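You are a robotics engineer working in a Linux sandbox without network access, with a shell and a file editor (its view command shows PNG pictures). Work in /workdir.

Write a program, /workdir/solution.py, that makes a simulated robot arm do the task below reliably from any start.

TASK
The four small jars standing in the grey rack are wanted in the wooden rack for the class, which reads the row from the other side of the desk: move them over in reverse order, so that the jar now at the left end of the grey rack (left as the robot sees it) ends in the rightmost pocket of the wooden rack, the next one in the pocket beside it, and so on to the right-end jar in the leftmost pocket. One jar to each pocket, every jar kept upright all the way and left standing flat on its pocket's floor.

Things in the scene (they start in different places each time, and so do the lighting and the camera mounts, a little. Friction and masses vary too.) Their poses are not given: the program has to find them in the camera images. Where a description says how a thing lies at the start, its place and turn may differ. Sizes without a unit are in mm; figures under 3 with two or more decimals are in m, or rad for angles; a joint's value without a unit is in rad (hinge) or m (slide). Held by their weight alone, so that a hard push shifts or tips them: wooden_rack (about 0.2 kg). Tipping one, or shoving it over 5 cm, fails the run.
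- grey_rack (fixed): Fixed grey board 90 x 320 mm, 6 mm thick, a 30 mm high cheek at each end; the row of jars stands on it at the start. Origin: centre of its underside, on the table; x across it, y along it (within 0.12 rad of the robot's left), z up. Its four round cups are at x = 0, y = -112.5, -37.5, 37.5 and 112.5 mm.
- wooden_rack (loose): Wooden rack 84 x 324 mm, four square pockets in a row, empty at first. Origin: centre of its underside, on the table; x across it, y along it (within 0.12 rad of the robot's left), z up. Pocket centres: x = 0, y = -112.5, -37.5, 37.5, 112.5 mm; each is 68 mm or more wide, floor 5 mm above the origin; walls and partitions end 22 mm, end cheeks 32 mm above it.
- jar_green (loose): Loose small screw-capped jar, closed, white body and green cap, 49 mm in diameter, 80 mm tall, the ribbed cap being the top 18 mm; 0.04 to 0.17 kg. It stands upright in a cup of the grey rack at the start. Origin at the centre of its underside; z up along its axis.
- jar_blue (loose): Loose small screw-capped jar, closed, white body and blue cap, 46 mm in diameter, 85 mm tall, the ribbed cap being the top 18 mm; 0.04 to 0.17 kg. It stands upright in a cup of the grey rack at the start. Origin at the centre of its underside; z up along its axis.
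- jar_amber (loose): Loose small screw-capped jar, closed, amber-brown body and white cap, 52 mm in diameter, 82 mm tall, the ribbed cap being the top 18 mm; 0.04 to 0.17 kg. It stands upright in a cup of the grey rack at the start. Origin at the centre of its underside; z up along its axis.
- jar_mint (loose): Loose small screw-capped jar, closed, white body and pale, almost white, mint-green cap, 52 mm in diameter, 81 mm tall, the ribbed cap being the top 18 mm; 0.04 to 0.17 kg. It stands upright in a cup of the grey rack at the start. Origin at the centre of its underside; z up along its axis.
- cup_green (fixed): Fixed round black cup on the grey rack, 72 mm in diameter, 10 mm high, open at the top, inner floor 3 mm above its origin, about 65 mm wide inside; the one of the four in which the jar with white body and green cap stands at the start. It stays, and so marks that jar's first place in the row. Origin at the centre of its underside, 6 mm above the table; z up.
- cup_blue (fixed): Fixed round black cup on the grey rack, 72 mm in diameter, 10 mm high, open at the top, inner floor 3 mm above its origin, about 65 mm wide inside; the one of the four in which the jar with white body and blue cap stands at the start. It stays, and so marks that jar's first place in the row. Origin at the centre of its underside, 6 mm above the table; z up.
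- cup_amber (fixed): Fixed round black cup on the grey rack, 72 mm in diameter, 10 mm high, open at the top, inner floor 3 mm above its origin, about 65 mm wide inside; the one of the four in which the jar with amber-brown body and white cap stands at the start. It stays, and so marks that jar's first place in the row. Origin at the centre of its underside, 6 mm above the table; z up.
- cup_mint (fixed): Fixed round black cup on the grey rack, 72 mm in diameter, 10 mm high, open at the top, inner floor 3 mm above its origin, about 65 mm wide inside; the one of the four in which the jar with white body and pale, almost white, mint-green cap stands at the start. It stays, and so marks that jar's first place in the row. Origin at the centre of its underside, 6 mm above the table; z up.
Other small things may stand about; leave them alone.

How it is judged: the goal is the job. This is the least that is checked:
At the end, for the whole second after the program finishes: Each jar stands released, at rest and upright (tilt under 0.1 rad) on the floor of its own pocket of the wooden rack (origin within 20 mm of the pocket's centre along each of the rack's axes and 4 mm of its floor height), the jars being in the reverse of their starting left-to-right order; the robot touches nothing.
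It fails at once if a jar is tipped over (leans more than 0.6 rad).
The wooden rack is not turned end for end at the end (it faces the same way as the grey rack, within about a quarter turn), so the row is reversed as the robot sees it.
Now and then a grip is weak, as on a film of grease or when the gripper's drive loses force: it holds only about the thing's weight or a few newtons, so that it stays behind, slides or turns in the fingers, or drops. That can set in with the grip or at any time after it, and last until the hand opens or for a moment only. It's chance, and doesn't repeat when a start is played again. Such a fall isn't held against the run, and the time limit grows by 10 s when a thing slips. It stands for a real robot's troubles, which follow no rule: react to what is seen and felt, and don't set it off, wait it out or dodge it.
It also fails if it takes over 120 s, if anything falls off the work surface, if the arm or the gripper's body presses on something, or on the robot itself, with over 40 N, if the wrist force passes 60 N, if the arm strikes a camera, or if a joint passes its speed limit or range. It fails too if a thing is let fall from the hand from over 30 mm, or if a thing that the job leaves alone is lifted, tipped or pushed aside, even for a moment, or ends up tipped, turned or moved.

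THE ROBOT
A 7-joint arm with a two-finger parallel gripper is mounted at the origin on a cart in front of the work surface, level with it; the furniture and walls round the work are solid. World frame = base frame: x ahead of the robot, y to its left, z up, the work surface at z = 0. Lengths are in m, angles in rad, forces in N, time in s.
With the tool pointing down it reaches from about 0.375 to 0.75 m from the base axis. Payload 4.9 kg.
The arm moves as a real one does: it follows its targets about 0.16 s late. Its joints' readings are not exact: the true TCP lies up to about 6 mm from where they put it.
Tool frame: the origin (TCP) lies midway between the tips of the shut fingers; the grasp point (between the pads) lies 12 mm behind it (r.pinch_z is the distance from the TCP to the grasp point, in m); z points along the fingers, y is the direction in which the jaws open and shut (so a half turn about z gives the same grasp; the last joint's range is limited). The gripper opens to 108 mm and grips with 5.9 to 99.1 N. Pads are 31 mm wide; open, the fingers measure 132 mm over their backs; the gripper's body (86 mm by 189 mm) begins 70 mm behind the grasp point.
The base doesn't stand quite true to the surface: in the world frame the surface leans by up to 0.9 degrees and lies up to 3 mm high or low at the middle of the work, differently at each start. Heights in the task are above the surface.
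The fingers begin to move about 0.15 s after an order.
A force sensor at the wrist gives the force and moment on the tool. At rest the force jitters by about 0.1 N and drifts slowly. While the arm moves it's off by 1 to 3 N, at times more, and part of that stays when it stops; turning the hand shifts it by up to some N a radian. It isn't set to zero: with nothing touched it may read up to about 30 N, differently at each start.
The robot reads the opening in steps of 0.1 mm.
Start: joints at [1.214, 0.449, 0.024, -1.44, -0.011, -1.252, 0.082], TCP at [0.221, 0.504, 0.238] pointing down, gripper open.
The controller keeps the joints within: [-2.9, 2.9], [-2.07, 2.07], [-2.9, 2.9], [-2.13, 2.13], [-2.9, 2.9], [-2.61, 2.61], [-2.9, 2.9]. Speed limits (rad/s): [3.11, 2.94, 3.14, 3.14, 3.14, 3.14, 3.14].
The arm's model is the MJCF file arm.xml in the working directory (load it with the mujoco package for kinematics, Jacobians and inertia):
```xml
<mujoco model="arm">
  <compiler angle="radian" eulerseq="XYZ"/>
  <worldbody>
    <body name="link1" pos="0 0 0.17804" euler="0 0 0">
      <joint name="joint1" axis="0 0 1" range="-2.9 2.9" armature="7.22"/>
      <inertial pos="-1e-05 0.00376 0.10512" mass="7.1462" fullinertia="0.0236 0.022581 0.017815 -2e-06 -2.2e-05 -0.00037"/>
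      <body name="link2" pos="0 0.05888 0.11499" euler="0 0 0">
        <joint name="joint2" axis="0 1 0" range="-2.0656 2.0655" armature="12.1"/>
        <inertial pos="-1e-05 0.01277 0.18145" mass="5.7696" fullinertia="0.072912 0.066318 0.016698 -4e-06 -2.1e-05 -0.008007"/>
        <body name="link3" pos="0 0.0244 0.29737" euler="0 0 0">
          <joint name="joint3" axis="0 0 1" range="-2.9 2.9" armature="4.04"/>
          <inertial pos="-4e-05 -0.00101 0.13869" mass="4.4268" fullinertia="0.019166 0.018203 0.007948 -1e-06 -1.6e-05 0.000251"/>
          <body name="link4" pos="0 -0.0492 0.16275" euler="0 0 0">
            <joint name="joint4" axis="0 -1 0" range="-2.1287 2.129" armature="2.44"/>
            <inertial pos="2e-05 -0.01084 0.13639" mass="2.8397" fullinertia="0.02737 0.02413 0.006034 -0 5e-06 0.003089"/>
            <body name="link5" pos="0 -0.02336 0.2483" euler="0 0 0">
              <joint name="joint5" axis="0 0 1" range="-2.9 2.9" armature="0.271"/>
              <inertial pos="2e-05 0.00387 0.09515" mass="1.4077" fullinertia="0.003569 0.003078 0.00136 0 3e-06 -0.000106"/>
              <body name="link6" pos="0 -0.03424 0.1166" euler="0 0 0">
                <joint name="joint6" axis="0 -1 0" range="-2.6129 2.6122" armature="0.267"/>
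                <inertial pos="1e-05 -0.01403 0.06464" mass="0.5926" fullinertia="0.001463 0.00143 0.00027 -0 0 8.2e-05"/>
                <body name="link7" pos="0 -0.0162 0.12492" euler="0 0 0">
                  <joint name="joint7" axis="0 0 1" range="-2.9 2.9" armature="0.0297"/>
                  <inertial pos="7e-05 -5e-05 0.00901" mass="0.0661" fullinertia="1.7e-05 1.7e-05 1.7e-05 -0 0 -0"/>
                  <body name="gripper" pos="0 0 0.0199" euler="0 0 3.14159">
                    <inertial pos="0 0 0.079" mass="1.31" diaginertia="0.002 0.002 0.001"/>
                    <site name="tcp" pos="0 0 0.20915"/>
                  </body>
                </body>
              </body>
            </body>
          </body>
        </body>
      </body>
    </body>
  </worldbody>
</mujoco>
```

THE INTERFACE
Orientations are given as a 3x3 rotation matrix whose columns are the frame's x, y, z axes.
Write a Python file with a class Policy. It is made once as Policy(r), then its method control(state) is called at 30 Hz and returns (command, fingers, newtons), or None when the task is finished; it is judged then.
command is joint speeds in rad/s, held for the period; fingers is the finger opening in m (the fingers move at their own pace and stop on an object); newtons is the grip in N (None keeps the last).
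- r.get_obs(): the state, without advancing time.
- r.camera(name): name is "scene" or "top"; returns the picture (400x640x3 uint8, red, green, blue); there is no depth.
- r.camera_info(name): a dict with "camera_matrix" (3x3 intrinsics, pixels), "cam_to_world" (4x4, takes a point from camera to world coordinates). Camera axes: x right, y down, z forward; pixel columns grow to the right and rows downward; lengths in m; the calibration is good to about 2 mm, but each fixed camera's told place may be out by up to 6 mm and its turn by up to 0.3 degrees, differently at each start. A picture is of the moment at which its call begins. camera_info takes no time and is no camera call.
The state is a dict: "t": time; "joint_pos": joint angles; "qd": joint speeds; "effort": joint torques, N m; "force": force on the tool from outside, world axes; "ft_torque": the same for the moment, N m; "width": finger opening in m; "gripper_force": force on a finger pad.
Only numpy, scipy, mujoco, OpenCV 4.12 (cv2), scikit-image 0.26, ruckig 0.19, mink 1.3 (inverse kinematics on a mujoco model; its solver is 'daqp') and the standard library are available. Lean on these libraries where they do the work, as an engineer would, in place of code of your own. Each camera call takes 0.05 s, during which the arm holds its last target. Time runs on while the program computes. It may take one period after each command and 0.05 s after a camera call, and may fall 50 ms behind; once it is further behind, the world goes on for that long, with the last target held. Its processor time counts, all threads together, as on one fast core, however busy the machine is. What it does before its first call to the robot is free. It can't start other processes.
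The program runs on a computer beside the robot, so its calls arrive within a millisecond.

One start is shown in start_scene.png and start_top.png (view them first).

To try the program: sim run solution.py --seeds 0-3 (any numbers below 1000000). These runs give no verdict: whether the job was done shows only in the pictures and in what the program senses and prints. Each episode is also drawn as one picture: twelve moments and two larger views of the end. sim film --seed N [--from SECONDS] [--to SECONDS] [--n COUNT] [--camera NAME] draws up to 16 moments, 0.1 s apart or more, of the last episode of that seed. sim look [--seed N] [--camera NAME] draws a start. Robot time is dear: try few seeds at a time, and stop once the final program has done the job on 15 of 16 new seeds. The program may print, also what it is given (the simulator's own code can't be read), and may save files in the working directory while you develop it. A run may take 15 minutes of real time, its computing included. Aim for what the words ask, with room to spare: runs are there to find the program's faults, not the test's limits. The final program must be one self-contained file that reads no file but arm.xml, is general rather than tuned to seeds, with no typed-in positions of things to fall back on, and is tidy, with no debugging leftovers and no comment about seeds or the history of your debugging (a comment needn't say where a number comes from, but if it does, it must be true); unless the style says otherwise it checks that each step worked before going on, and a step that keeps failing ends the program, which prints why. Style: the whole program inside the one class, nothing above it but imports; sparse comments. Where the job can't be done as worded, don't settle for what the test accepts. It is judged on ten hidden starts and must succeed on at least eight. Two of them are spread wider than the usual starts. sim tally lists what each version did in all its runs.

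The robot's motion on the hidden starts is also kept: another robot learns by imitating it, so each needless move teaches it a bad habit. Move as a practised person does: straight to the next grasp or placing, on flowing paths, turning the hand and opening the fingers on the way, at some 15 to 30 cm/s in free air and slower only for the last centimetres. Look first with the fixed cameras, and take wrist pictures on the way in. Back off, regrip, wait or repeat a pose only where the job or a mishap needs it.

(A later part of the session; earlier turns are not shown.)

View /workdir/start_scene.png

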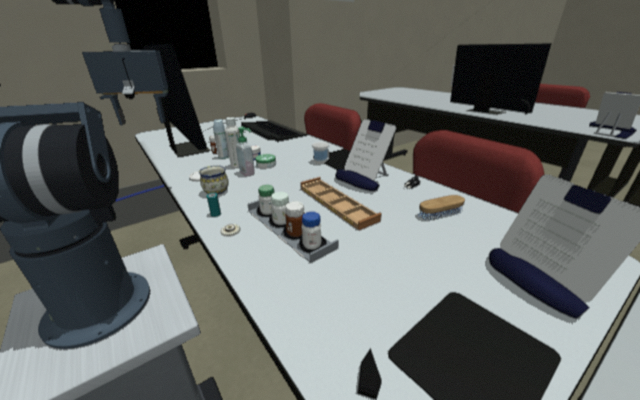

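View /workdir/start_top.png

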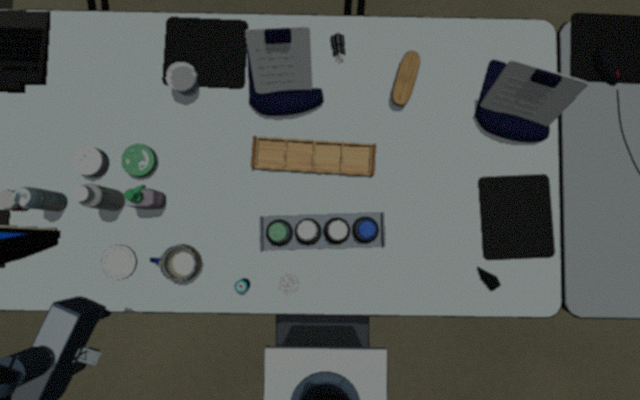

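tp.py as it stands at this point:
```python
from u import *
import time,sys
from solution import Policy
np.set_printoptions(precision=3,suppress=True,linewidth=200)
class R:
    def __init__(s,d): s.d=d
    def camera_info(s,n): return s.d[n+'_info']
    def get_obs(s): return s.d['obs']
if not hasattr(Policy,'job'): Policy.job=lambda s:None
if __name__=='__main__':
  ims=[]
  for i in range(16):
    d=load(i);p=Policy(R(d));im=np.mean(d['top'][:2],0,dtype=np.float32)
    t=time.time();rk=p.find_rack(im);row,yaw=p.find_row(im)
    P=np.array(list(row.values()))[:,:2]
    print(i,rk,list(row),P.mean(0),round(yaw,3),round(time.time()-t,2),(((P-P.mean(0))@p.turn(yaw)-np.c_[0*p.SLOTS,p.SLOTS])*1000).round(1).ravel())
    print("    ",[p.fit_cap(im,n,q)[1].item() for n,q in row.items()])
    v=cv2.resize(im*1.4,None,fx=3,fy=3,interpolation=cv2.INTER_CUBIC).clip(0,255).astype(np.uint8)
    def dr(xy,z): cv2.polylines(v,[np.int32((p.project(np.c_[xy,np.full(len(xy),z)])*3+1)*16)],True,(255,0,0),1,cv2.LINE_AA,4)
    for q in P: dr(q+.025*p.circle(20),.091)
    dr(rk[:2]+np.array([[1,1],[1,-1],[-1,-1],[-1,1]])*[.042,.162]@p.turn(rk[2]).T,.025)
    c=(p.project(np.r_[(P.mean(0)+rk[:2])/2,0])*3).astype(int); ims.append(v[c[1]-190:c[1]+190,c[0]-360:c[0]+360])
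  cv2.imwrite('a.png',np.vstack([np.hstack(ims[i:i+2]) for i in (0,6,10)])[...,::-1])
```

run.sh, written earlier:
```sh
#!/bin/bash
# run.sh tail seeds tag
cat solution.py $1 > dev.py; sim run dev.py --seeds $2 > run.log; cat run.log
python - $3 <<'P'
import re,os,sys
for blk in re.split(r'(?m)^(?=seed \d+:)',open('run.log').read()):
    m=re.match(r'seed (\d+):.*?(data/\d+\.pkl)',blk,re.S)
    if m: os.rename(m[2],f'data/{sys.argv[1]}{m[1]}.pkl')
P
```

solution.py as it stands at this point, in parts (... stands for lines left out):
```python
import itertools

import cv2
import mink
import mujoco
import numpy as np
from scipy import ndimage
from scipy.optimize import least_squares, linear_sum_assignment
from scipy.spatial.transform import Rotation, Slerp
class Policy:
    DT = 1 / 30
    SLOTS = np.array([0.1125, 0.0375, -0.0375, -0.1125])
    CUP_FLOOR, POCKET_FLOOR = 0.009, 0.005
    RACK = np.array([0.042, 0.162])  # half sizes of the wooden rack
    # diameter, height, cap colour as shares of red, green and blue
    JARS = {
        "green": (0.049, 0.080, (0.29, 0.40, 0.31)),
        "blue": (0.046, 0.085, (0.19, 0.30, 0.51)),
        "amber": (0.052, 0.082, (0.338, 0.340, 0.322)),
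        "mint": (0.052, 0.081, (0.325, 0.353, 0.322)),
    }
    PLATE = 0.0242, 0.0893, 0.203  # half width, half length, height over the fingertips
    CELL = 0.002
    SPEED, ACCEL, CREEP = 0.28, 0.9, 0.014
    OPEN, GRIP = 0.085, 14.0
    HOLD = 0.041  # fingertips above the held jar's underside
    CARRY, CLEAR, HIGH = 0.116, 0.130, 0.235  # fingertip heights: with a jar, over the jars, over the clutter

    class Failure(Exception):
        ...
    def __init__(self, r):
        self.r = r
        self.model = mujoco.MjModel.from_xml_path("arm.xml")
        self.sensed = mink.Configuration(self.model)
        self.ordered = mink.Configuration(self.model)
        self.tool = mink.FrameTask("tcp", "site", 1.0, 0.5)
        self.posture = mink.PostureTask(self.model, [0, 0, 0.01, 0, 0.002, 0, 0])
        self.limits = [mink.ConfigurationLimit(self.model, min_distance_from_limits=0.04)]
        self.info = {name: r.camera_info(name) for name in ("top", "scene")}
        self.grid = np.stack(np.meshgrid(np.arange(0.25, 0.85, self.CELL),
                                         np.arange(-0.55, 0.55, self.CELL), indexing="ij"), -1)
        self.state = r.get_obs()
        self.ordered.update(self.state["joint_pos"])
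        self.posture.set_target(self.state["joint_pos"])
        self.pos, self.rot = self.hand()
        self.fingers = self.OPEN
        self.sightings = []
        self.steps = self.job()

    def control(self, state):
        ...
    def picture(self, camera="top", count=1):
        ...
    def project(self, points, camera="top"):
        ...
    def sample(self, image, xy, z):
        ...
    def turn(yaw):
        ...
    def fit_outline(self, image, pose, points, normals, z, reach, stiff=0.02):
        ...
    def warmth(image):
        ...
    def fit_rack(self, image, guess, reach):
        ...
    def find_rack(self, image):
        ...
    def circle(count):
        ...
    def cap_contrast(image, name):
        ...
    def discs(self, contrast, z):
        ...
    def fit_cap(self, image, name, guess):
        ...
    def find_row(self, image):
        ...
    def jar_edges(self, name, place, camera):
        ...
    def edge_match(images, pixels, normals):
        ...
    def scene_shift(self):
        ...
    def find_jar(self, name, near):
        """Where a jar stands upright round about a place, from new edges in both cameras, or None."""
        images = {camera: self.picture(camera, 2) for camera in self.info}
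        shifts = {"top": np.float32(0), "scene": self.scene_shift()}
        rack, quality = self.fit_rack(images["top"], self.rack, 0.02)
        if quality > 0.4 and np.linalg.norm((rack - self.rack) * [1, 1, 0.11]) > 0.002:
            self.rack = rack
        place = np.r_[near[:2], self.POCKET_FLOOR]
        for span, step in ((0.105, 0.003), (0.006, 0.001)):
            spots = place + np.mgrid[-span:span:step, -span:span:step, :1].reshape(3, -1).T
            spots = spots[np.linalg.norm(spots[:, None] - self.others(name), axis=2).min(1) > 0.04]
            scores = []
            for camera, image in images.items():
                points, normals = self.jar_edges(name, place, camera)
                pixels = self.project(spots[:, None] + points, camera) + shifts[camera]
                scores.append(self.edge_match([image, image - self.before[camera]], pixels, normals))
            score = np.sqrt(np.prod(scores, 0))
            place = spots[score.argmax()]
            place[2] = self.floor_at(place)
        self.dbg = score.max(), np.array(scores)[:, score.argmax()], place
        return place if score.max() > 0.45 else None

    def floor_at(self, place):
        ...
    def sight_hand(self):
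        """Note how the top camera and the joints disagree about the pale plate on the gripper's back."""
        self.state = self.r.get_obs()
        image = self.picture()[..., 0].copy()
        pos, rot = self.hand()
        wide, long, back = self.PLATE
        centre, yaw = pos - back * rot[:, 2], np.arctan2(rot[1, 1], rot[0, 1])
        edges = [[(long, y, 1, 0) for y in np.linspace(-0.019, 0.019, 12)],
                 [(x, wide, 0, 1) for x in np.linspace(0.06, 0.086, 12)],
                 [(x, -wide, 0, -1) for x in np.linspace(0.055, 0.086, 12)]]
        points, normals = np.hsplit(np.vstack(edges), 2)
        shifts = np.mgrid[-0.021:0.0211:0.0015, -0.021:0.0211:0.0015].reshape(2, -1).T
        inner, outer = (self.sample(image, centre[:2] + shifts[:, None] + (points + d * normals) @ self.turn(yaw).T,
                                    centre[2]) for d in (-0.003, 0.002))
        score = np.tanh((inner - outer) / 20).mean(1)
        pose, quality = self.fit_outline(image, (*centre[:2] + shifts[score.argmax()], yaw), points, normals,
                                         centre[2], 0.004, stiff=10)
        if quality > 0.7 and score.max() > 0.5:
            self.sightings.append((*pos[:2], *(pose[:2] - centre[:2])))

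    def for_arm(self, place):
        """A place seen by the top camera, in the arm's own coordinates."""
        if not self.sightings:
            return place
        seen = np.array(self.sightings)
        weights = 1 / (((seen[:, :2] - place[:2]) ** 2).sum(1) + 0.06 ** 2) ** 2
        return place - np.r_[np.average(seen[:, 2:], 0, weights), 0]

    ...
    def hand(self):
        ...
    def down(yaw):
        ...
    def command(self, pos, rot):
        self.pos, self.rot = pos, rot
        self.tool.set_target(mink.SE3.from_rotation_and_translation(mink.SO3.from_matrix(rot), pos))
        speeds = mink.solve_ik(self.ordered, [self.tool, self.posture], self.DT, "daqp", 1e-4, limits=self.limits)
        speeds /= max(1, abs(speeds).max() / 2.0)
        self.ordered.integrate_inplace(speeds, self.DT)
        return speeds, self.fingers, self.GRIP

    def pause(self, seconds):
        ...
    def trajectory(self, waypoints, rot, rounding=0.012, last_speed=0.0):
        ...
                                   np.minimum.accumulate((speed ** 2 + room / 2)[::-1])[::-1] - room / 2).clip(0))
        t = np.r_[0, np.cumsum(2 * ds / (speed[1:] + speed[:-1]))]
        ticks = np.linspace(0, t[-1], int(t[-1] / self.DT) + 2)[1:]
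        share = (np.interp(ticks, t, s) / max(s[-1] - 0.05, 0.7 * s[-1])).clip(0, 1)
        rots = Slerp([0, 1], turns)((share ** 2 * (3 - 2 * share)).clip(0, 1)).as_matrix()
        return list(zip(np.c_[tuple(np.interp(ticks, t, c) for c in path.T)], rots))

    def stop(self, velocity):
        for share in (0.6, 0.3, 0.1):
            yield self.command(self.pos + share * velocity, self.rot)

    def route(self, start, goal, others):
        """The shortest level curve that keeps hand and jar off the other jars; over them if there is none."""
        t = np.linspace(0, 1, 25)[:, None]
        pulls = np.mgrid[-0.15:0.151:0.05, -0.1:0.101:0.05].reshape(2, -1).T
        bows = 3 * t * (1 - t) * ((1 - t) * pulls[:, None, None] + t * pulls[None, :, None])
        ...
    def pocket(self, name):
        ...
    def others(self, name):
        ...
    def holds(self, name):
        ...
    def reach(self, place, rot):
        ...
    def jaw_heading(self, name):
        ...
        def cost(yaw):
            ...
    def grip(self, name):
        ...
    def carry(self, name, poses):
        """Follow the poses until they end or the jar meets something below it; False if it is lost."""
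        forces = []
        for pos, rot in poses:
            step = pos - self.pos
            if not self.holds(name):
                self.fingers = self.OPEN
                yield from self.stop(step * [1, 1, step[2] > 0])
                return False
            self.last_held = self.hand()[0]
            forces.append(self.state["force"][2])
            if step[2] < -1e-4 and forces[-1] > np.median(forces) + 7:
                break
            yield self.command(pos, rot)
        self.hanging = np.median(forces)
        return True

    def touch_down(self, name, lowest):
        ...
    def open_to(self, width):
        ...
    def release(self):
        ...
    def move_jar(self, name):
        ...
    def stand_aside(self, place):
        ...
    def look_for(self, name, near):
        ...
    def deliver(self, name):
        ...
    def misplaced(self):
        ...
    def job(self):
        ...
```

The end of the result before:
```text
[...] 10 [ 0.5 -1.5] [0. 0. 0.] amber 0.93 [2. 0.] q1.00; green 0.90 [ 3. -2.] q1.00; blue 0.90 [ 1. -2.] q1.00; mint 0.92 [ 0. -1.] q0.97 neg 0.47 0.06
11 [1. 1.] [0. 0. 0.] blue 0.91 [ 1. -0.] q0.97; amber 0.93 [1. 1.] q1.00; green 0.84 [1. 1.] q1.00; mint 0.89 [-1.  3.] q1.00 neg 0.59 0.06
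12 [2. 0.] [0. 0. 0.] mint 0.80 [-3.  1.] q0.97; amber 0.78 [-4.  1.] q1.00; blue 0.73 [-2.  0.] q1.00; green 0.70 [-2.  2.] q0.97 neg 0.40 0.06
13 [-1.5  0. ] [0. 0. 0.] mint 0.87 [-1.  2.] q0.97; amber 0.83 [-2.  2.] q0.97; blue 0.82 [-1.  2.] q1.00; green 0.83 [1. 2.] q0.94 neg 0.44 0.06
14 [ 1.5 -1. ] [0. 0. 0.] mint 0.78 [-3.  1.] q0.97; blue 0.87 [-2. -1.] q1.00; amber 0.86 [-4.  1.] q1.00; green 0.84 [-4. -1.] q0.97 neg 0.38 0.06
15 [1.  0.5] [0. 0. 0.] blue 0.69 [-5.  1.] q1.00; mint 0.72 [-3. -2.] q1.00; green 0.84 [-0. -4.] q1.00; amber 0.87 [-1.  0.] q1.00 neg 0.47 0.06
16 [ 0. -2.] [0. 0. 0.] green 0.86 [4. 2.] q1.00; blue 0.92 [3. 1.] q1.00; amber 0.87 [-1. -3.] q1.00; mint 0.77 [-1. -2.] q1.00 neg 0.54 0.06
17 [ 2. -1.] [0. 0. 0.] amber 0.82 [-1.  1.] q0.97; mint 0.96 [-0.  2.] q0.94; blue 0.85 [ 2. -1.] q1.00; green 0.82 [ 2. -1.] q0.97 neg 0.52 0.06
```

```bash
cd /workdir; python - <<'E'
s=open('solution.py').read()
s=s.replace('''        self.dbg = score.max(), np.array(scores)[:, score.argmax()], place
        return place if''','''        cap, quality = self.fit_cap(images["top"], name, place)
        if quality > 0.75:
            place = cap
        self.dbg = score.max(), np.array(scores)[:, score.argmax()], place, quality
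        return place if''')
open('solution.py','w').write(s)
E
sed -i '/def stop(s,v)/,$d' log.tail
cat >> log.tail <<'E'
    def misplaced(s):
        s.picture('scene'); m=Base.misplaced(s); print({n:((p-s.pocket(n))[:2]*1e3).round(1).tolist() for n,p in s.places.items()}); return m
    def find_jar(s,n,near):
        p=Base.find_jar(s,n,near); print('FIND',n,near,p,getattr(s,'dbg','')); return p
E
cp log.tail inj.tail; cat >> inj.tail <<'E'
    done=set()
    def carry(s,name,poses):
        if name in('mint','amber') and name not in s.done:
            s.done.add(name)
            c=s.cups[name]; x=(c[0]+s.rack[0]-np.tan(s.rack[2])*(c[1]-s.rack[1]))/2
            true=np.array([x,c[1],s.HOLD+.008]); g=s.for_arm(true); print('INJECT',true)
            for p in s.trajectory([np.r_[s.pos[:2],.1],np.r_[g[:2],.1],g],s.rot): yield s.command(*p)
            yield from s.pause(.3); yield from s.open_to(.07)
            s.last_held=g+[.02,.03,.06]; return False
        if name=='blue' and name not in s.done:
            s.done.add(name)
            poses=[p for k,p in enumerate(poses) if k<len(poses)/2 or p[0][2]>.064]
            yield from Base.carry(s,name,poses); yield from s.pause(.2); yield from s.open_to(.06); return False
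        return (yield from Base.carry(s,name,poses))
E
./run.sh inj.tail 12-14 g
```

```text
seed 12: ran (42.83 s, 0.05 s of it while the program computed)
  peaks (forces smoothed over 0.04 s; joint_speed as a share of its limit): {'wrist_N': 37.43, 'joint_speed': 0.25}
  printed:
    INJECT [ 0.573 -0.024  0.049]
    The mint jar was not felt to stand in its pocket.
    FIND mint [ 0.59  -0.001  0.109] [ 0.565 -0.024  0.   ] (np.float32(0.82001925), array([0.838, 0.803], dtype=float32), array([ 0.565, -0.024,  0.   ]), np.float64(0.6875))
    [touch 4.5 0.57s] INJECT [ 0.568 -0.101  0.049]
    The amber jar was not felt to stand in its pocket.
    FIND amber [ 0.587 -0.078  0.109] [ 0.566 -0.105  0.   ] (np.float32(0.8869548), array([0.799, 0.984], dtype=float32), array([ 0.566, -0.105,  0.   ]), np.float64(0.65625))
    [touch 3.1 0.67s] The blue jar was not felt to stand in its pocket.
    FIND blue [0.505 0.186 0.096] [0.504 0.192 0.005] (np.float32(0.7566045), array([0.941, 0.608], dtype=float32), array([0.504, 0.192, 0.005]), np.float64(1.0))
    [touch 2.1 0.73s] {'mint': [-2.0, 4.1], 'amber': [-1.8, 0.9], 'blue': [-0.0, 0.6], 'green': [-1.9, 7.7]}
    All four jars stand in the wooden rack in reverse order.
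    sight 8 [-0.964  8.044] [23.396 11.121]
    data/1799216958761155560.pkl
seed 13: ran (37.9 s, 0.05 s of it while the program computed)
  peaks (forces smoothed over 0.04 s; joint_speed as a share of its limit): {'wrist_N': 25.68, 'joint_speed': 0.29}
  printed:
    INJECT [0.565 0.257 0.049]
    The mint jar was not felt to stand in its pocket.
    FIND mint [0.582 0.28  0.109] [0.567 0.256 0.   ] (np.float32(0.90960324), array([0.918, 0.901], dtype=float32), array([0.567, 0.256, 0.   ]), np.float64(0.78125))
    [touch 5.6 0.50s] INJECT [0.559 0.176 0.049]
    The amber jar was not felt to stand in its pocket.
    FIND amber [0.575 0.199 0.109] [0.562 0.174 0.   ] (np.float32(0.94959706), array([0.926, 0.974], dtype=float32), array([0.562, 0.174, 0.   ]), np.float64(0.84375))
    [touch 6.8 0.43s] The blue jar was not felt to stand in its pocket.
    FIND blue [0.447 0.166 0.096] [0.447 0.174 0.005] (np.float32(0.84306246), array([0.97 , 0.733], dtype=float32), array([0.447, 0.174, 0.005]), np.float64(1.0))
    [touch 8.3 0.33s] {'mint': [2.9, -0.5], 'amber': [1.8, 0.4], 'blue': [-1.9, 2.5], 'green': [0.6, -1.1]}
    All four jars stand in the wooden rack in reverse order.
    sight 9 [4.026 6.315] [3.182 2.571]
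    data/1799216962951425032.pkl
seed 14: ran (40.42 s, 0.07 s of it while the program computed)
  peaks (forces smoothed over 0.04 s; joint_speed as a share of its limit): {'wrist_N': 25.74, 'joint_speed': 0.3}
  printed:
    INJECT [0.518 0.019 0.049]
    The mint jar was not felt to stand in its pocket.
    FIND mint [0.538 0.039 0.109] [0.518 0.019 0.   ] (np.float32(0.86407846), array([0.967, 0.772], dtype=float32), array([0.518, 0.019, 0.   ]), np.float64(0.8125))
    [touch 6.5 0.47s] The blue jar was not felt to stand in its pocket.
    FIND blue [ 0.422 -0.173  0.095] [ 0.42  -0.166  0.005] (np.float32(0.85108954), array([0.921, 0.787], dtype=float32), array([ 0.42 , -0.166,  0.005]), np.float64(0.96875))
    INJECT [ 0.528 -0.127  0.049]
    The amber jar was not felt to stand in its pocket.
    FIND amber [ 0.547 -0.108  0.109] [ 0.527 -0.127  0.   ] (np.float32(0.9494516), array([0.967, 0.932], dtype=float32), array([ 0.527, -0.127,  0.   ]), np.float64(0.875))
    [touch 4.7 0.57s] [touch 2.8 0.70s] {'mint': [2.4, -3.3], 'blue': [-0.5, -2.6], 'amber': [0.1, 0.1], 'green': [0.0, -0.9]}
    All four jars stand in the wooden rack in reverse order.
    sight 8 [ 0.458 10.025] [2.347 3.815]
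    data/1799216958217372282.pkl
seed 12 drawn, picture: /workdir/pics/film_37_12.png
seed 13 drawn, picture: /workdir/pics/film_37_13.png
seed 14 drawn, picture: /workdir/pics/film_37_14.png
3 run
```

```bash
cd /workdir; sed 's/        if quality > 0.7 and score.max/        self.dbg = score.max(), quality, pose[:2] - centre[:2]\n&/' solution.py > soldbg.py; cat > t8.py <<'E'
from tp import *
import glob
from soldbg import Policy
B=[]
for f in sorted(glob.glob('data/[efgh]*.pkl')):
    e=pickle.load(open(f,'rb')); d=load(0); d['top_info']=e['info']['top']; p=Policy(R(d)); out=[]
    for tag,c,o,im in e['pics'][2:-1]:
        if c!='top': continue
        p.r.get_obs=lambda:o; p.r.camera=lambda n:im; p.sightings=[]
        p.sight_hand(); out.append((*p.hand()[0],*p.dbg[:2],*p.dbg[2]*1e3,len(p.sightings)))
        P,Rr=p.hand(); X,Y=np.meshgrid(np.arange(.06,-.06,-.0005),np.arange(.14,-.12,-.0005))
        out[-1]=(out[-1],(cv2.remap(im,p.project(P+np.dstack([X,Y,0*X-.203])@Rr.T),None,cv2.INTER_CUBIC)*1.4).clip(0,255).astype(np.uint8))
    A=np.array([o[0] for o in out]); m=np.median(A[A[:,-1]>0,5:7],0); err=np.linalg.norm(A[:,5:7]-m,axis=1)
    print(f,'first',A[0,3:5],'ok',int(A[:,-1].sum()),'/',len(A))
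    for a,er,o in zip(A,err,out):
        if er>4.5 and a[3]>.4: print('    ',a,round(er,1)); B.append(o[1])
cv2.imwrite('a.png',np.hstack(B[-8:])[...,::-1])
E
python t8.py
```

View /workdir/a.png

```text
data/e0.pkl first [0.974 1.   ] ok 17 / 17
data/e1.pkl first [0.843 1.   ] ok 15 / 17
     [ 0.604 -0.219  0.048  0.424  0.472 -0.074 -9.507  0.   ] 19.0
     [ 0.603 -0.219  0.048  0.448  0.583  0.263 -8.612  0.   ] 18.2
data/f10.pkl first [0.996 1.   ] ok 7 / 7
data/f11.pkl first [0.872 1.   ] ok 6 / 6
data/f12.pkl first [0.966 0.972] ok 4 / 6
     [  0.646  -0.256   0.051   0.414   0.611 -14.945   1.629   0.   ] 16.5
data/f13.pkl first [0.963 1.   ] ok 7 / 7
data/f14.pkl first [0.99 1.  ] ok 3 / 6
data/f15.pkl first [0.907 0.972] ok 6 / 6
     [0.583 0.09  0.189 0.878 0.75  7.938 5.858 1.   ] 8.7
data/f16.pkl first [0.967 1.   ] ok 6 / 6
data/f17.pkl first [0.962 1.   ] ok 6 / 6
data/f2.pkl first [0.992 1.   ] ok 6 / 6
data/f3.pkl first [0.987 1.   ] ok 3 / 3
data/f4.pkl first [0.99  0.917] ok 4 / 4
data/f5.pkl first [0.969 1.   ] ok 4 / 6
     [ 0.658 -0.058  0.051  0.503  0.694 -0.277 -6.107  0.   ] 9.1
data/f6.pkl first [0.941 1.   ] ok 4 / 4
data/f7.pkl first [0.991 1.   ] ok 5 / 6
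data/f8.pkl first [0.962 1.   ] ok 7 / 7
     [0.602 0.101 0.189 0.976 0.972 8.459 2.153 1.   ] 8.8
data/f9.pkl first [0.993 0.972] ok 6 / 6
data/g12.pkl first [0.959 0.972] ok 11 / 13
     [0.584 0.07  0.238 0.959 0.972 6.505 7.053 1.   ] 5.9
     [0.587 0.088 0.235 0.958 0.917 6.853 7.01  1.   ] 6.2
     [  0.651  -0.177   0.051   0.505   0.833 -16.891  17.41    1.   ] 20.5
     [  0.661  -0.265   0.051   0.409   0.556 -12.702  -0.366   0.   ] 15.2
data/g13.pkl first [0.946 1.   ] ok 12 / 13
data/g14.pkl first [0.93  0.889] ok 11 / 13
```

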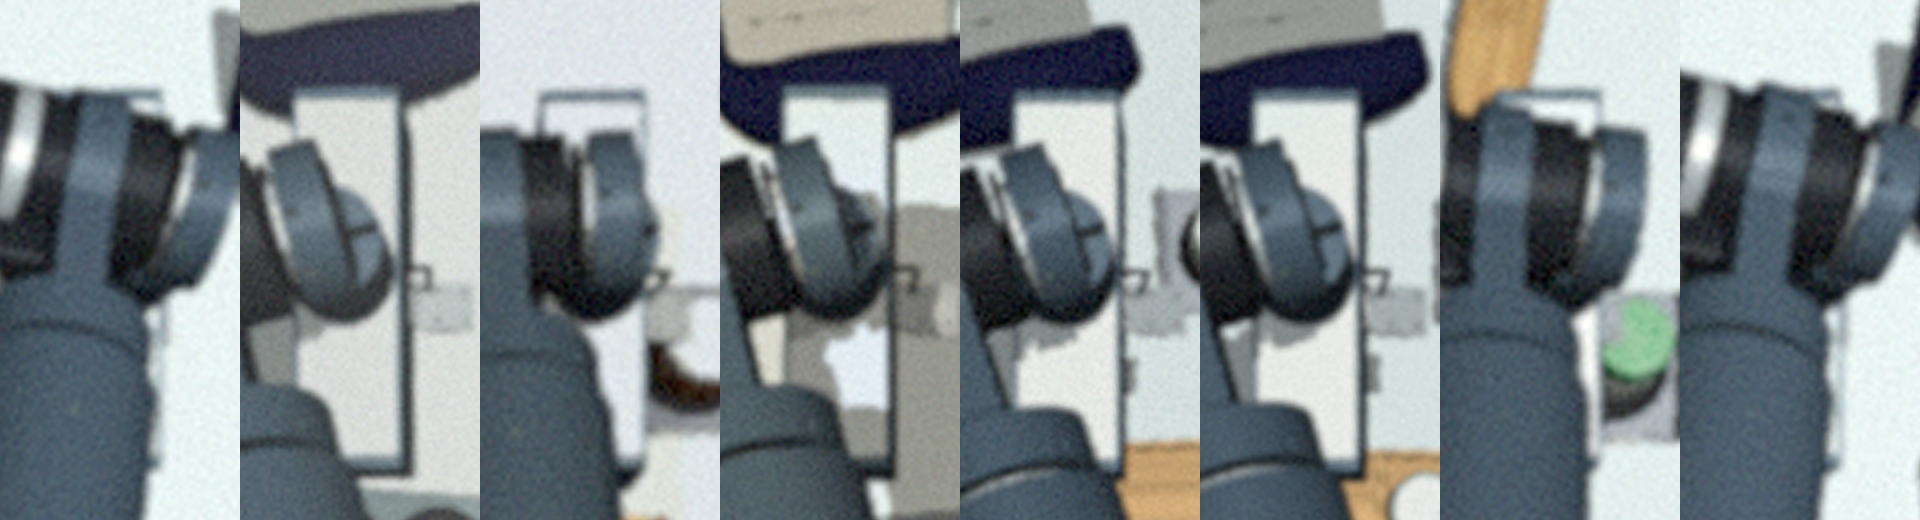

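```bash
cd /workdir; cat > t9.py <<'E'
from tp import *
import glob
from soldbg import Policy
rows=[]
for k,f in enumerate(sorted(glob.glob('data/[efgh]*.pkl'))):
    e=pickle.load(open(f,'rb')); d=load(0); d['top_info']=e['info']['top']; p=Policy(R(d)); eye=d['top_info']['cam_to_world'][:3,3]
    for tag,c,o,im in e['pics'][2:]:
        if c!='top': continue
        p.r.get_obs=lambda:o; p.r.camera=lambda n:im; p.sightings=[]
        p.sight_hand(); P,Rr=p.hand()
        if p.dbg[0]<.75 or p.dbg[1]<.7: continue
        c0=P[:2]+p.dbg[2]; I=im[...,0].astype(np.float32)
        g=lambda a,b:p.sample(I,(c0+np.outer(a+0*b,Rr[:2,1])+np.outer(b+0*a,Rr[:2,0]))[None],P[2]+.203).mean()
        w=np.linspace(-.019,.019,10); l=np.linspace(.068,.084,10); inn=g(.082,w)
        par=(P-eye)[:2]/(eye[2]-P[2]-.2)
        rows.append((k,*p.dbg[2]*1e3,1-g(.103,w)/inn,(g(l,-.031)-g(l,.031))/inn,*par,P[2],np.abs(o['qd']).max()>.15))
A=np.array(rows); G=np.eye(int(A[:,0].max())+1)[A[:,0].astype(int)]
for j in (1,2):
    X=np.c_[A[:,3:],G]; b=np.linalg.lstsq(X,A[:,j],rcond=None)[0]; print('darkx darky parx pary z moving',b[:6],'res',np.std(A[:,j]-X@b),'raw',np.std(A[:,j]-G@np.linalg.lstsq(G,A[:,j],rcond=None)[0]))
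print(len(A),np.percentile(A[:,3],[0,25,50,75,100]))
E
python t9.py
```

```text
darkx darky parx pary z moving [ 2.178  0.06   9.726 -7.358  6.588 -0.023] res 0.906632196857515 raw 1.6080695707755694
darkx darky parx pary z moving [-0.556  1.42   3.326  5.961  0.279  0.014] res 0.5742323151232612 raw 0.7571435163724223
142 [-0.209 -0.02   0.035  0.27   0.919]
```

```bash
cd /workdir; python - <<'E'
s=open('solution.py').read()
s=s.replace("0.0242, 0.0893, 0.203","0.0241, 0.0887, 0.209")
s=s.replace('''        if quality > 0.7 and score.max() > 0.5:
            self.sightings.append((*pos[:2], *(pose[:2] - centre[:2])))
''','''        # A dark background merges with the thin rim and draws the far edge outwards.
        plate, beyond = (self.sample(image, (pose[:2] + (points[:12] + [d, 0]) @ self.turn(yaw).T)[None],
                                     centre[2]).mean() for d in (-0.007, 0.014))
        offset = pose[:2] - centre[:2] - 0.0025 * max(0, 1 - beyond / (plate + 1)) * rot[:2, 1]
        surprise = np.linalg.norm(offset - (pos - self.for_arm(pos))[:2]) if self.sightings else 0
        if quality > 0.7 and score.max() > (0.7 if surprise < 0.007 else 0.9):
            self.sightings.append((*pos[:2], *offset))
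''')
s=s.replace("        self.dbg = score.max(), np.array(scores)[:, score.argmax()], place, quality\n","")
s=s.replace('''    def stop(self, velocity):
        for share in (0.6, 0.3, 0.1):
            yield self.command(self.pos + share * velocity, self.rot)
''','''    def stop(self, step):
        """Brake; on the way down, take back the lead that the target has over the hand."""
        if step[2] < 0:
            step = step * [1, 1, 0]
            self.pos = np.r_[self.pos[:2], max(self.pos[2], min(self.hand()[0][2] + 0.012, self.CARRY))]
        for share in (0.6, 0.3, 0.1):
            yield self.command(self.pos + share * step, self.rot)
''').replace("self.stop(step * [1, 1, step[2] > 0])","self.stop(step)")
s=s.replace("import itertools\n\n","")
open('solution.py','w').write(s)
E
grep -n dbg solution.py; ./run.sh log.tail 100-105 h | grep -v -e drawn -e printed -e pkl
```

```text
seed 100: ran (27.57 s, 0.06 s of it while the program computed)
  peaks (forces smoothed over 0.04 s; joint_speed as a share of its limit): {'wrist_N': 15.84, 'joint_speed': 0.3}
    The amber jar stayed behind.
    [touch 4.9 0.57s] [touch 4.6 0.60s] [touch 4.5 0.60s] [touch 4.5 0.60s] {'amber': [2.8, -0.7], 'blue': [1.5, 0.3], 'green': [0.6, 0.2], 'mint': [0.5, 1.0]}
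    All four jars stand in the wooden rack in reverse order.
    sight 8 [-2.451 -4.492] [3.589 2.508]
seed 101: ran (25.36 s, 0.06 s of it while the program computed)
  peaks (forces smoothed over 0.04 s; joint_speed as a share of its limit): {'wrist_N': 25.23, 'joint_speed': 0.27}
    [touch 5.5 0.50s] [touch 4.6 0.57s] [touch 3.6 0.63s] [touch 2.9 0.67s] {'green': [4.3, 2.4], 'amber': [1.4, -1.7], 'blue': [1.1, -2.6], 'mint': [1.1, -0.8]}
    All four jars stand in the wooden rack in reverse order.
    sight 9 [0.105 3.404] [3.171 2.553]
seed 102: ran (25.02 s, 0.06 s of it while the program computed)
  peaks (forces smoothed over 0.04 s; joint_speed as a share of its limit): {'wrist_N': 22.0, 'joint_speed': 0.28}
    [touch 3.6 0.67s] [touch 4.9 0.57s] [touch 6.1 0.50s] [touch 10.5 0.20s] {'amber': [3.9, 1.3], 'mint': [1.6, -2.1], 'blue': [-0.2, -0.0], 'green': [-1.1, 0.5]}
    All four jars stand in the wooden rack in reverse order.
    sight 9 [5.829 6.726] [3.651 2.306]
seed 103: ran (25.53 s)
  peaks (forces smoothed over 0.04 s; joint_speed as a share of its limit): {'wrist_N': 25.64, 'joint_speed': 0.27}
    [touch 4.8 0.57s] [touch 4.8 0.57s] [touch 4.9 0.57s] [touch 5.0 0.57s] {'amber': [4.2, -2.4], 'blue': [1.3, -1.1], 'mint': [1.4, -0.3], 'green': [2.1, -0.9]}
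    All four jars stand in the wooden rack in reverse order.
    sight 6 [ 0.138 13.856] [2.58  3.861]
seed 104: ran (24.72 s, 0.05 s of it while the program computed)
  peaks (forces smoothed over 0.04 s; joint_speed as a share of its limit): {'wrist_N': 14.4, 'joint_speed': 0.33}
    [touch 3.2 0.67s] [touch 4.1 0.60s] [touch 5.2 0.53s] [touch 6.3 0.47s] {'mint': [2.3, 0.0], 'amber': [-0.2, -1.3], 'green': [-0.8, -0.7], 'blue': [-0.6, -1.3]}
    All four jars stand in the wooden rack in reverse order.
    sight 9 [-7.237  3.555] [4.757 3.816]
seed 105: ran (26.83 s)
  peaks (forces smoothed over 0.04 s; joint_speed as a share of its limit): {'wrist_N': 19.03, 'joint_speed': 0.28}
    [touch 5.1 0.53s] [touch 5.0 0.53s] [touch 4.9 0.53s] [touch 4.7 0.57s] {'blue': [2.7, 1.1], 'amber': [2.0, -2.8], 'green': [0.8, -2.3], 'mint': [2.2, -1.3]}
    All four jars stand in the wooden rack in reverse order.
    sight 9 [ 4.195 11.413] [3.323 2.957]
6 run
```

```bash
cd /workdir; python - <<'E'
s=open('solution.py').read()
s=s.replace('''        return place - np.r_[np.average(seen[:, 2:], 0, weights), 0]''','''        seen[:, 2] += self.SKEW * (place[1] - seen[:, 1])
        return place - np.r_[np.average(seen[:, 2:], 0, weights), 0]''')
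s=s.replace("    CELL =","    SKEW = -0.006  # change of the camera's x offset from the arm along y\n    CELL =")
s=s.replace('"site", 1.0, 0.5)','"site", 1.0, 0.07)').replace("limits=0.04","limits=0.03").replace('"daqp", 1e-4','"daqp", 1e-5')
open('solution.py','w').write(s)
E
cat > t10.py <<'E'
from tp import *
import glob
rng=np.random.default_rng(0)
# pictures
bad=0;n=0;worst=0
for f in sorted(glob.glob('data/s*.pkl')+glob.glob('data/h*.pkl')):
    e=pickle.load(open(f,'rb')); d=load(0)
    if 'top' in e: d=e; im=np.mean(e['top'][:2],0,dtype=np.float32)
    else: d['top_info']=e['info']['top']; im=e['pics'][0][3].astype(np.float32)
    p=Policy(R(d)); r0=p.find_rack(im); j0=np.array(list(p.find_row(im)[0].values()))
    for k in range(8):
        g=rng.uniform(.5,1.7)*rng.uniform(.9,1.1,3); h=rng.uniform(0,25)
        v=(im*g+h+rng.normal(0,2.5,im.shape)).clip(0,255).astype(np.float32); n+=1
        try:
            er=max(np.abs((p.find_rack(v)-r0)*[1,1,.11]).max(),np.abs(np.array(list(p.find_row(v)[0].values()))-j0).max())
        except p.Failure as x: er=1; print(x)
        if er>.0025: bad+=1; print(f,g,round(h),round(er,4))
print(bad,n)
# kinematics
for gx,gy,wx,wy in ((.385,0,.5,0),(.5,.2,.385,-.1),(.68,.22,.57,-.22),(.57,-.22,.68,.22),(.5,0,.6,0),(.5,-.24,.56,.2),(.42,-.24,.7,-.15),(.42,.24,.52,.24)):
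    p=Policy(R(load(0))); p.rack=np.array([wx,wy,.1]); p.row_yaw=-.05; p.sight_hand=lambda:None
    p.places={n:np.r_[np.array([gx,gy])+s*p.turn(p.row_yaw)[:,1],.009] for n,s in zip(p.JARS,p.SLOTS)}
    E=[];room=[];hs=[]
    def note(c):
        T=p.ordered.get_transform_frame_to_world('tcp','site'); E.append((np.linalg.norm(T.translation()-p.pos)*1e3,np.arccos(min(1,-T.rotation().as_matrix()[2,2])),abs(c[0]).max(),*abs(p.ordered.q[[2,3,6]])))
    for nm in p.places:
        for c in p.reach(p.places[nm]+[0,0,.041],p.down(p.jaw_heading(nm))): note(c)
        g=p.pocket(nm)+[0,0,.041]; cv=p.route(p.pos,g,p.others(nm)); hs.append(cv[0,2])
        for x in p.trajectory([*cv,g],p.down(.1)):
            note(p.command(*x)); D=np.abs(np.array(p.others(nm))[:,:2]-x[0][:2])
            if x[0][2]<.135: room.append(min((np.linalg.norm(D,axis=1)-.052).min(),(np.linalg.norm((D-[.038,.0155]).clip(0),axis=1)-.026).min()))
        p.places[nm]=p.pocket(nm)
    for c in p.stand_aside(p.pos): note(c)
    print((gx,gy,wx,wy),'err tilt qd q3 q4 q7',np.max(E,0),'room',round(min(room),3),np.array(hs))
E
python t10.py
```

```text
0 176
(0.385, 0, 0.5, 0) err tilt qd q3 q4 q7 [0.231 0.013 0.94  0.156 2.099 1.796] room 0.017 [0.116 0.116 0.116 0.116]
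(0.5, 0.2, 0.385, -0.1) err tilt qd q3 q4 q7 [0.391 0.019 0.971 0.248 2.099 2.061] room 0.019 [0.171 0.116 0.116 0.116]
(0.68, 0.22, 0.57, -0.22) err tilt qd q3 q4 q7 [0.243 0.001 1.521 0.025 1.658 2.118] room 0.017 [0.171 0.171 0.116 0.116]
(0.57, -0.22, 0.68, 0.22) err tilt qd q3 q4 q7 [0.142 0.001 1.153 0.026 1.756 1.986] room 0.013 [0.116 0.116 0.116 0.171]
(0.5, 0, 0.6, 0) err tilt qd q3 q4 q7 [0.145 0.001 0.856 0.026 1.833 1.774] room 0.019 [0.116 0.116 0.116 0.116]
(0.5, -0.24, 0.56, 0.2) err tilt qd q3 q4 q7 [0.139 0.001 0.884 0.026 1.963 2.068] room 0.01 [0.116 0.116 0.116 0.171]
(0.42, -0.24, 0.7, -0.15) err tilt qd q3 q4 q7 [0.204 0.001 1.427 0.026 1.997 2.141] room 0.017 [0.116 0.116 0.116 0.116]
(0.42, 0.24, 0.52, 0.24) err tilt qd q3 q4 q7 [0.145 0.001 0.938 0.026 2.028 1.347] room 0.019 [0.116 0.116 0.116 0.116]
```

```bash
cd /workdir; python - <<'E'
s=open('solution.py').read()
s=s.replace("-0.021:0.0211:0.0015, -0.021:0.0211:0.0015","-0.024:0.025:0.0015, -0.024:0.025:0.0015")
s=s.replace('''        self.sightings = []
''','''        self.sightings = []
        self.before = self.wood = self.rack = self.cups = self.places = self.row_yaw = None
        self.last_held = self.hanging = None
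''')
open('solution.py','w').write(s)
E
sed -n 1,62p solution.py; grep -n '#' solution.py; wc -l solution.py; sim run solution.py --seeds 200-207
```

```text
import cv2
import mink
import mujoco
import numpy as np
from scipy import ndimage
from scipy.optimize import least_squares, linear_sum_assignment
from scipy.spatial.transform import Rotation, Slerp


class Policy:
    DT = 1 / 30
    SLOTS = np.array([0.1125, 0.0375, -0.0375, -0.1125])
    CUP_FLOOR, POCKET_FLOOR = 0.009, 0.005
    RACK = np.array([0.042, 0.162])  # half sizes of the wooden rack
    # diameter, height, cap colour as shares of red, green and blue
    JARS = {
        "green": (0.049, 0.080, (0.29, 0.40, 0.31)),
        "blue": (0.046, 0.085, (0.19, 0.30, 0.51)),
        "amber": (0.052, 0.082, (0.338, 0.340, 0.322)),
        "mint": (0.052, 0.081, (0.325, 0.353, 0.322)),
    }
    PLATE = 0.0241, 0.0887, 0.209  # half width, half length, height over the fingertips
    SKEW = -0.006  # change of the camera's x offset from the arm along y
    CELL = 0.002
    SPEED, ACCEL, CREEP = 0.28, 0.9, 0.014
    OPEN, GRIP = 0.085, 14.0
    HOLD = 0.041  # fingertips above the held jar's underside
    CARRY, CLEAR, HIGH = 0.116, 0.130, 0.235  # fingertip heights: with a jar, over the jars, over the clutter

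    class Failure(Exception):
        pass

    def __init__(self, r):
        self.r = r
        self.model = mujoco.MjModel.from_xml_path("arm.xml")
        self.sensed = mink.Configuration(self.model)
        self.ordered = mink.Configuration(self.model)
        self.tool = mink.FrameTask("tcp", "site", 1.0, 0.07)
        self.posture = mink.PostureTask(self.model, [0, 0, 0.01, 0, 0.002, 0, 0])
        self.limits = [mink.ConfigurationLimit(self.model, min_distance_from_limits=0.03)]
        self.info = {name: r.camera_info(name) for name in ("top", "scene")}
        self.grid = np.stack(np.meshgrid(np.arange(0.25, 0.85, self.CELL),
                                         np.arange(-0.55, 0.55, self.CELL), indexing="ij"), -1)
        self.state = r.get_obs()
        self.ordered.update(self.state["joint_pos"])
        self.posture.set_target(self.state["joint_pos"])
        self.pos, self.rot = self.hand()
        self.fingers = self.OPEN
        self.sightings = []
        self.before = self.wood = self.rack = self.cups = self.places = self.row_yaw = None
        self.last_held = self.hanging = None
        self.steps = self.job()

    def control(self, state):
        self.state = state
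        try:
            return next(self.steps, None)
        except self.Failure as why:
            print("Stopped:", why)
            return None

    # Seeing
14:    RACK = np.array([0.042, 0.162])  # half sizes of the wooden rack
15:    # diameter, height, cap colour as shares of red, green and blue
22:    PLATE = 0.0241, 0.0887, 0.209  # half width, half length, height over the fingertips
23:    SKEW = -0.006  # change of the camera's x offset from the arm along y
27:    HOLD = 0.041  # fingertips above the held jar's underside
28:    CARRY, CLEAR, HIGH = 0.116, 0.130, 0.235  # fingertip heights: with a jar, over the jars, over the clutter
62:    # Seeing
252:        # A dark background merges with the thin rim and draws the far edge outwards.
269:    # Moving
342:    # Working
513 solution.py
seed 200: ran (24.31 s, 0.06 s of it while the program computed)
  peaks (forces smoothed over 0.04 s; joint_speed as a share of its limit): {'wrist_N': 17.73, 'joint_speed': 0.29}
  printed:
    All four jars stand in the wooden rack in reverse order.
seed 201: ran (26.77 s, 0.07 s of it while the program computed)
  peaks (forces smoothed over 0.04 s; joint_speed as a share of its limit): {'wrist_N': 18.63, 'joint_speed': 0.28}
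  printed:
    The amber jar stayed behind.
    All four jars stand in the wooden rack in reverse order.
seed 202: ran (25.73 s, 0.05 s of it while the program computed)
  peaks (forces smoothed over 0.04 s; joint_speed as a share of its limit): {'wrist_N': 17.53, 'joint_speed': 0.32}
  printed:
    All four jars stand in the wooden rack in reverse order.
seed 203: ran (28.9 s, 0.07 s of it while the program computed)
  peaks (forces smoothed over 0.04 s; joint_speed as a share of its limit): {'wrist_N': 21.61, 'joint_speed': 0.28}
  printed:
    All four jars stand in the wooden rack in reverse order.
seed 204: ran (27.67 s)
  peaks (forces smoothed over 0.04 s; joint_speed as a share of its limit): {'wrist_N': 20.54, 'joint_speed': 0.27}
  printed:
    The amber jar stayed behind.
    All four jars stand in the wooden rack in reverse order.
seed 205: ran (29.41 s, 0.06 s of it while the program computed)
  peaks (forces smoothed over 0.04 s; joint_speed as a share of its limit): {'wrist_N': 18.25, 'joint_speed': 0.3}
  printed:
    The green jar stayed behind.
    The green jar stayed behind.
    All four jars stand in the wooden rack in reverse order.
seed 206: ran (27.9 s)
  peaks (forces smoothed over 0.04 s; joint_speed as a share of its limit): {'wrist_N': 19.85, 'joint_speed': 0.31}
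  printed:
    The amber jar stayed behind.
    All four jars stand in the wooden rack in reverse order.
seed 207: ran (27.68 s, 0.05 s of it while the program computed)
  peaks (forces smoothed over 0.04 s; joint_speed as a share of its limit): {'wrist_N': 16.98, 'joint_speed': 0.29}
  printed:
    The green jar stayed behind.
    All four jars stand in the wooden rack in reverse order.
seed 200 drawn, picture: /workdir/pics/film_51_200.png
seed 201 drawn, picture: /workdir/pics/film_51_201.png
seed 202 drawn, picture: /workdir/pics/film_51_202.png
seed 203 drawn, picture: /workdir/pics/film_51_203.png
seed 204 drawn, picture: /workdir/pics/film_51_204.png
seed 205 drawn, picture: /workdir/pics/film_51_205.png
seed 206 drawn, picture: /workdir/pics/film_51_206.png
seed 207 drawn, picture: /workdir/pics/film_51_207.png
8 run
```

```bash
cd /workdir; sim run solution.py --seeds 208-215 | grep -v -e drawn -e printed; sim tally | tail -8; python - <<'E'
import cv2,glob,numpy as np
T=[]
for s in range(200,216):
    im=cv2.imread(sorted(glob.glob(f'pics/film_*_{s}.png'))[-1])
    a=cv2.resize(im[70:175,90:230],(240,200),interpolation=cv2.INTER_CUBIC); b=cv2.resize(im[815:1025,780:1060],(240,200),interpolation=cv2.INTER_AREA)
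    t=np.hstack([a,b]); cv2.putText(t,str(s),(4,194),0,.6,(0,0,255),2); T.append(t)
cv2.imwrite('a.png',np.vstack([np.hstack(T[i:i+4]) for i in range(0,16,4)]))
E
```

View /workdir/a.png

```text
seed 208: ran (24.87 s, 0.06 s of it while the program computed)
  peaks (forces smoothed over 0.04 s; joint_speed as a share of its limit): {'wrist_N': 15.17, 'joint_speed': 0.32}
    All four jars stand in the wooden rack in reverse order.
seed 209: ran (24.54 s, 0.06 s of it while the program computed)
  peaks (forces smoothed over 0.04 s; joint_speed as a share of its limit): {'wrist_N': 26.45, 'joint_speed': 0.25}
    All four jars stand in the wooden rack in reverse order.
seed 210: ran (27.72 s, 0.05 s of it while the program computed)
  peaks (forces smoothed over 0.04 s; joint_speed as a share of its limit): {'wrist_N': 25.32, 'joint_speed': 0.29}
    The mint jar stayed behind.
    All four jars stand in the wooden rack in reverse order.
seed 211: ran (25.67 s, 0.05 s of it while the program computed)
  peaks (forces smoothed over 0.04 s; joint_speed as a share of its limit): {'wrist_N': 18.73, 'joint_speed': 0.31}
    All four jars stand in the wooden rack in reverse order.
seed 212: ran (25.52 s)
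  peaks (forces smoothed over 0.04 s; joint_speed as a share of its limit): {'wrist_N': 26.22, 'joint_speed': 0.27}
    All four jars stand in the wooden rack in reverse order.
seed 213: ran (26.17 s, 0.05 s of it while the program computed)
  peaks (forces smoothed over 0.04 s; joint_speed as a share of its limit): {'wrist_N': 25.51, 'joint_speed': 0.29}
    All four jars stand in the wooden rack in reverse order.
seed 214: ran (25.52 s)
  peaks (forces smoothed over 0.04 s; joint_speed as a share of its limit): {'wrist_N': 17.05, 'joint_speed': 0.34}
    All four jars stand in the wooden rack in reverse order.
seed 215: ran (25.88 s, 0.1 s of it while the program computed)
  peaks (forces smoothed over 0.04 s; joint_speed as a share of its limit): {'wrist_N': 17.22, 'joint_speed': 0.3}
    All four jars stand in the wooden rack in reverse order.
8 run
version 1, cap.py: 16 runs, on seeds 0-15; peak wrist force 0 N, highest fall 0 mm, largest shift of a thing to be left alone 0 mm
version 2, dev.py: 2 runs, on seeds 0-1; peak wrist force 38 N, highest fall 0 mm, largest shift of a thing to be left alone 0 mm
version 3, dev.py: 6 runs, on seeds 2-7; peak wrist force 65 N, highest fall 0 mm, largest shift of a thing to be left alone 0 mm
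version 4, dev.py: 10 runs, on seeds 8-17; peak wrist force 28 N, highest fall 0 mm, largest shift of a thing to be left alone 0 mm
version 5, dev.py: 3 runs, on seeds 12-14; peak wrist force 37 N, highest fall 10 mm, largest shift of a thing to be left alone 0 mm
version 6, dev.py: 6 runs, on seeds 100-105; peak wrist force 26 N, highest fall 0 mm, largest shift of a thing to be left alone 0 mm
version 7, solution.py as it stands: 16 runs, on seeds 200-215; peak wrist force 26 N, highest fall 0 mm, largest shift of a thing to be left alone 0 mm
```

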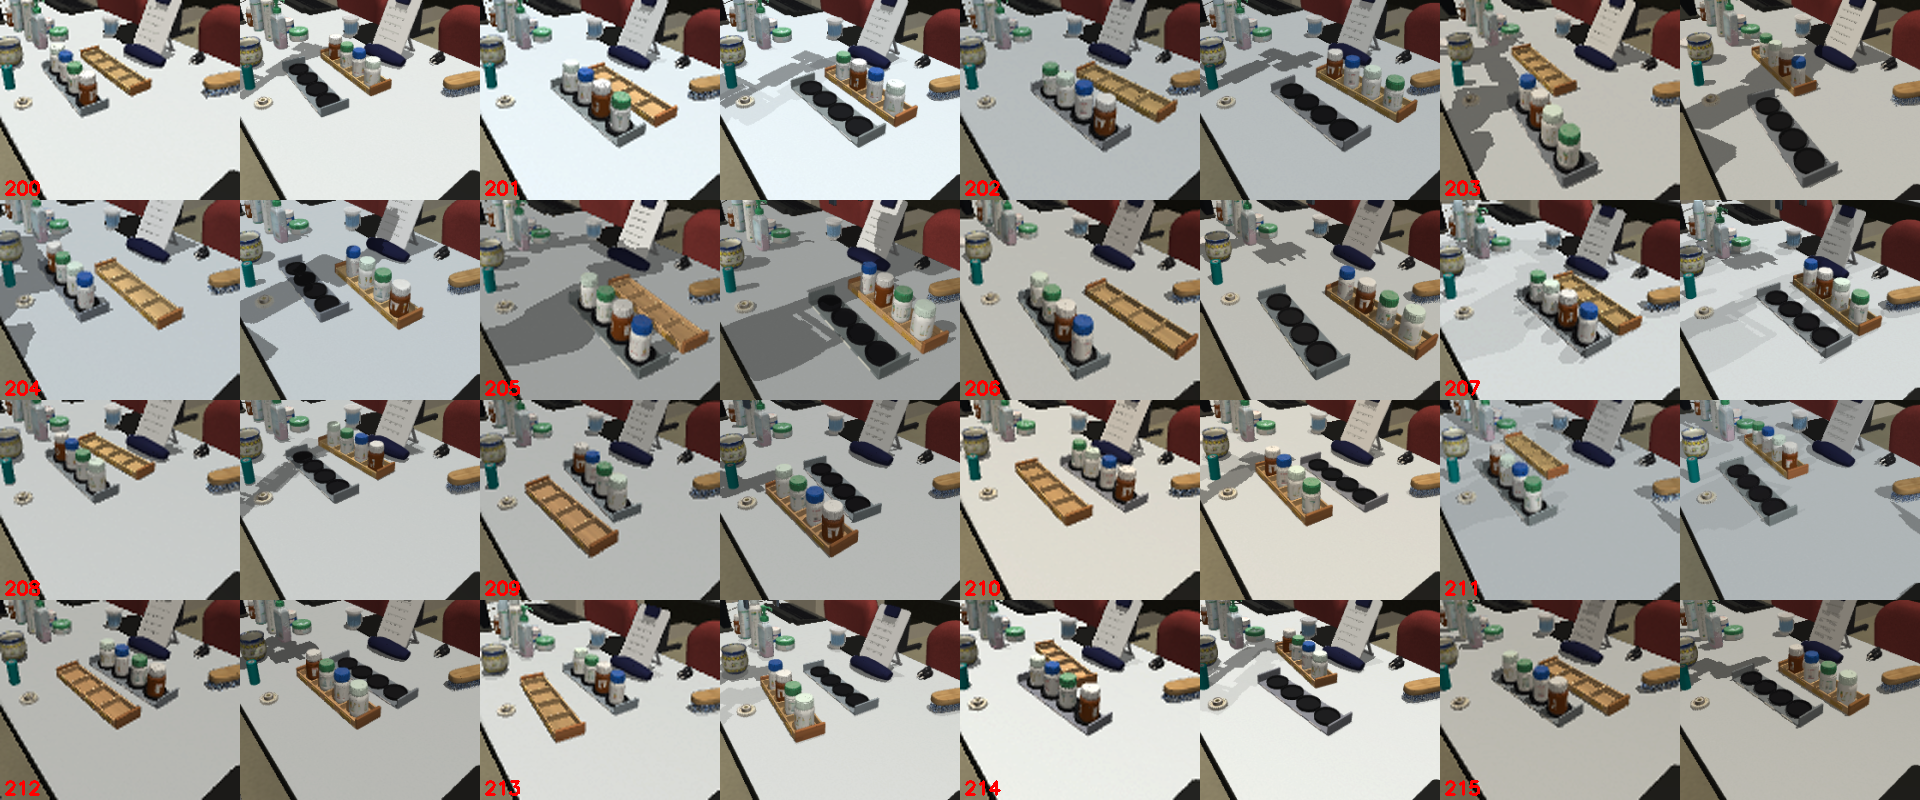

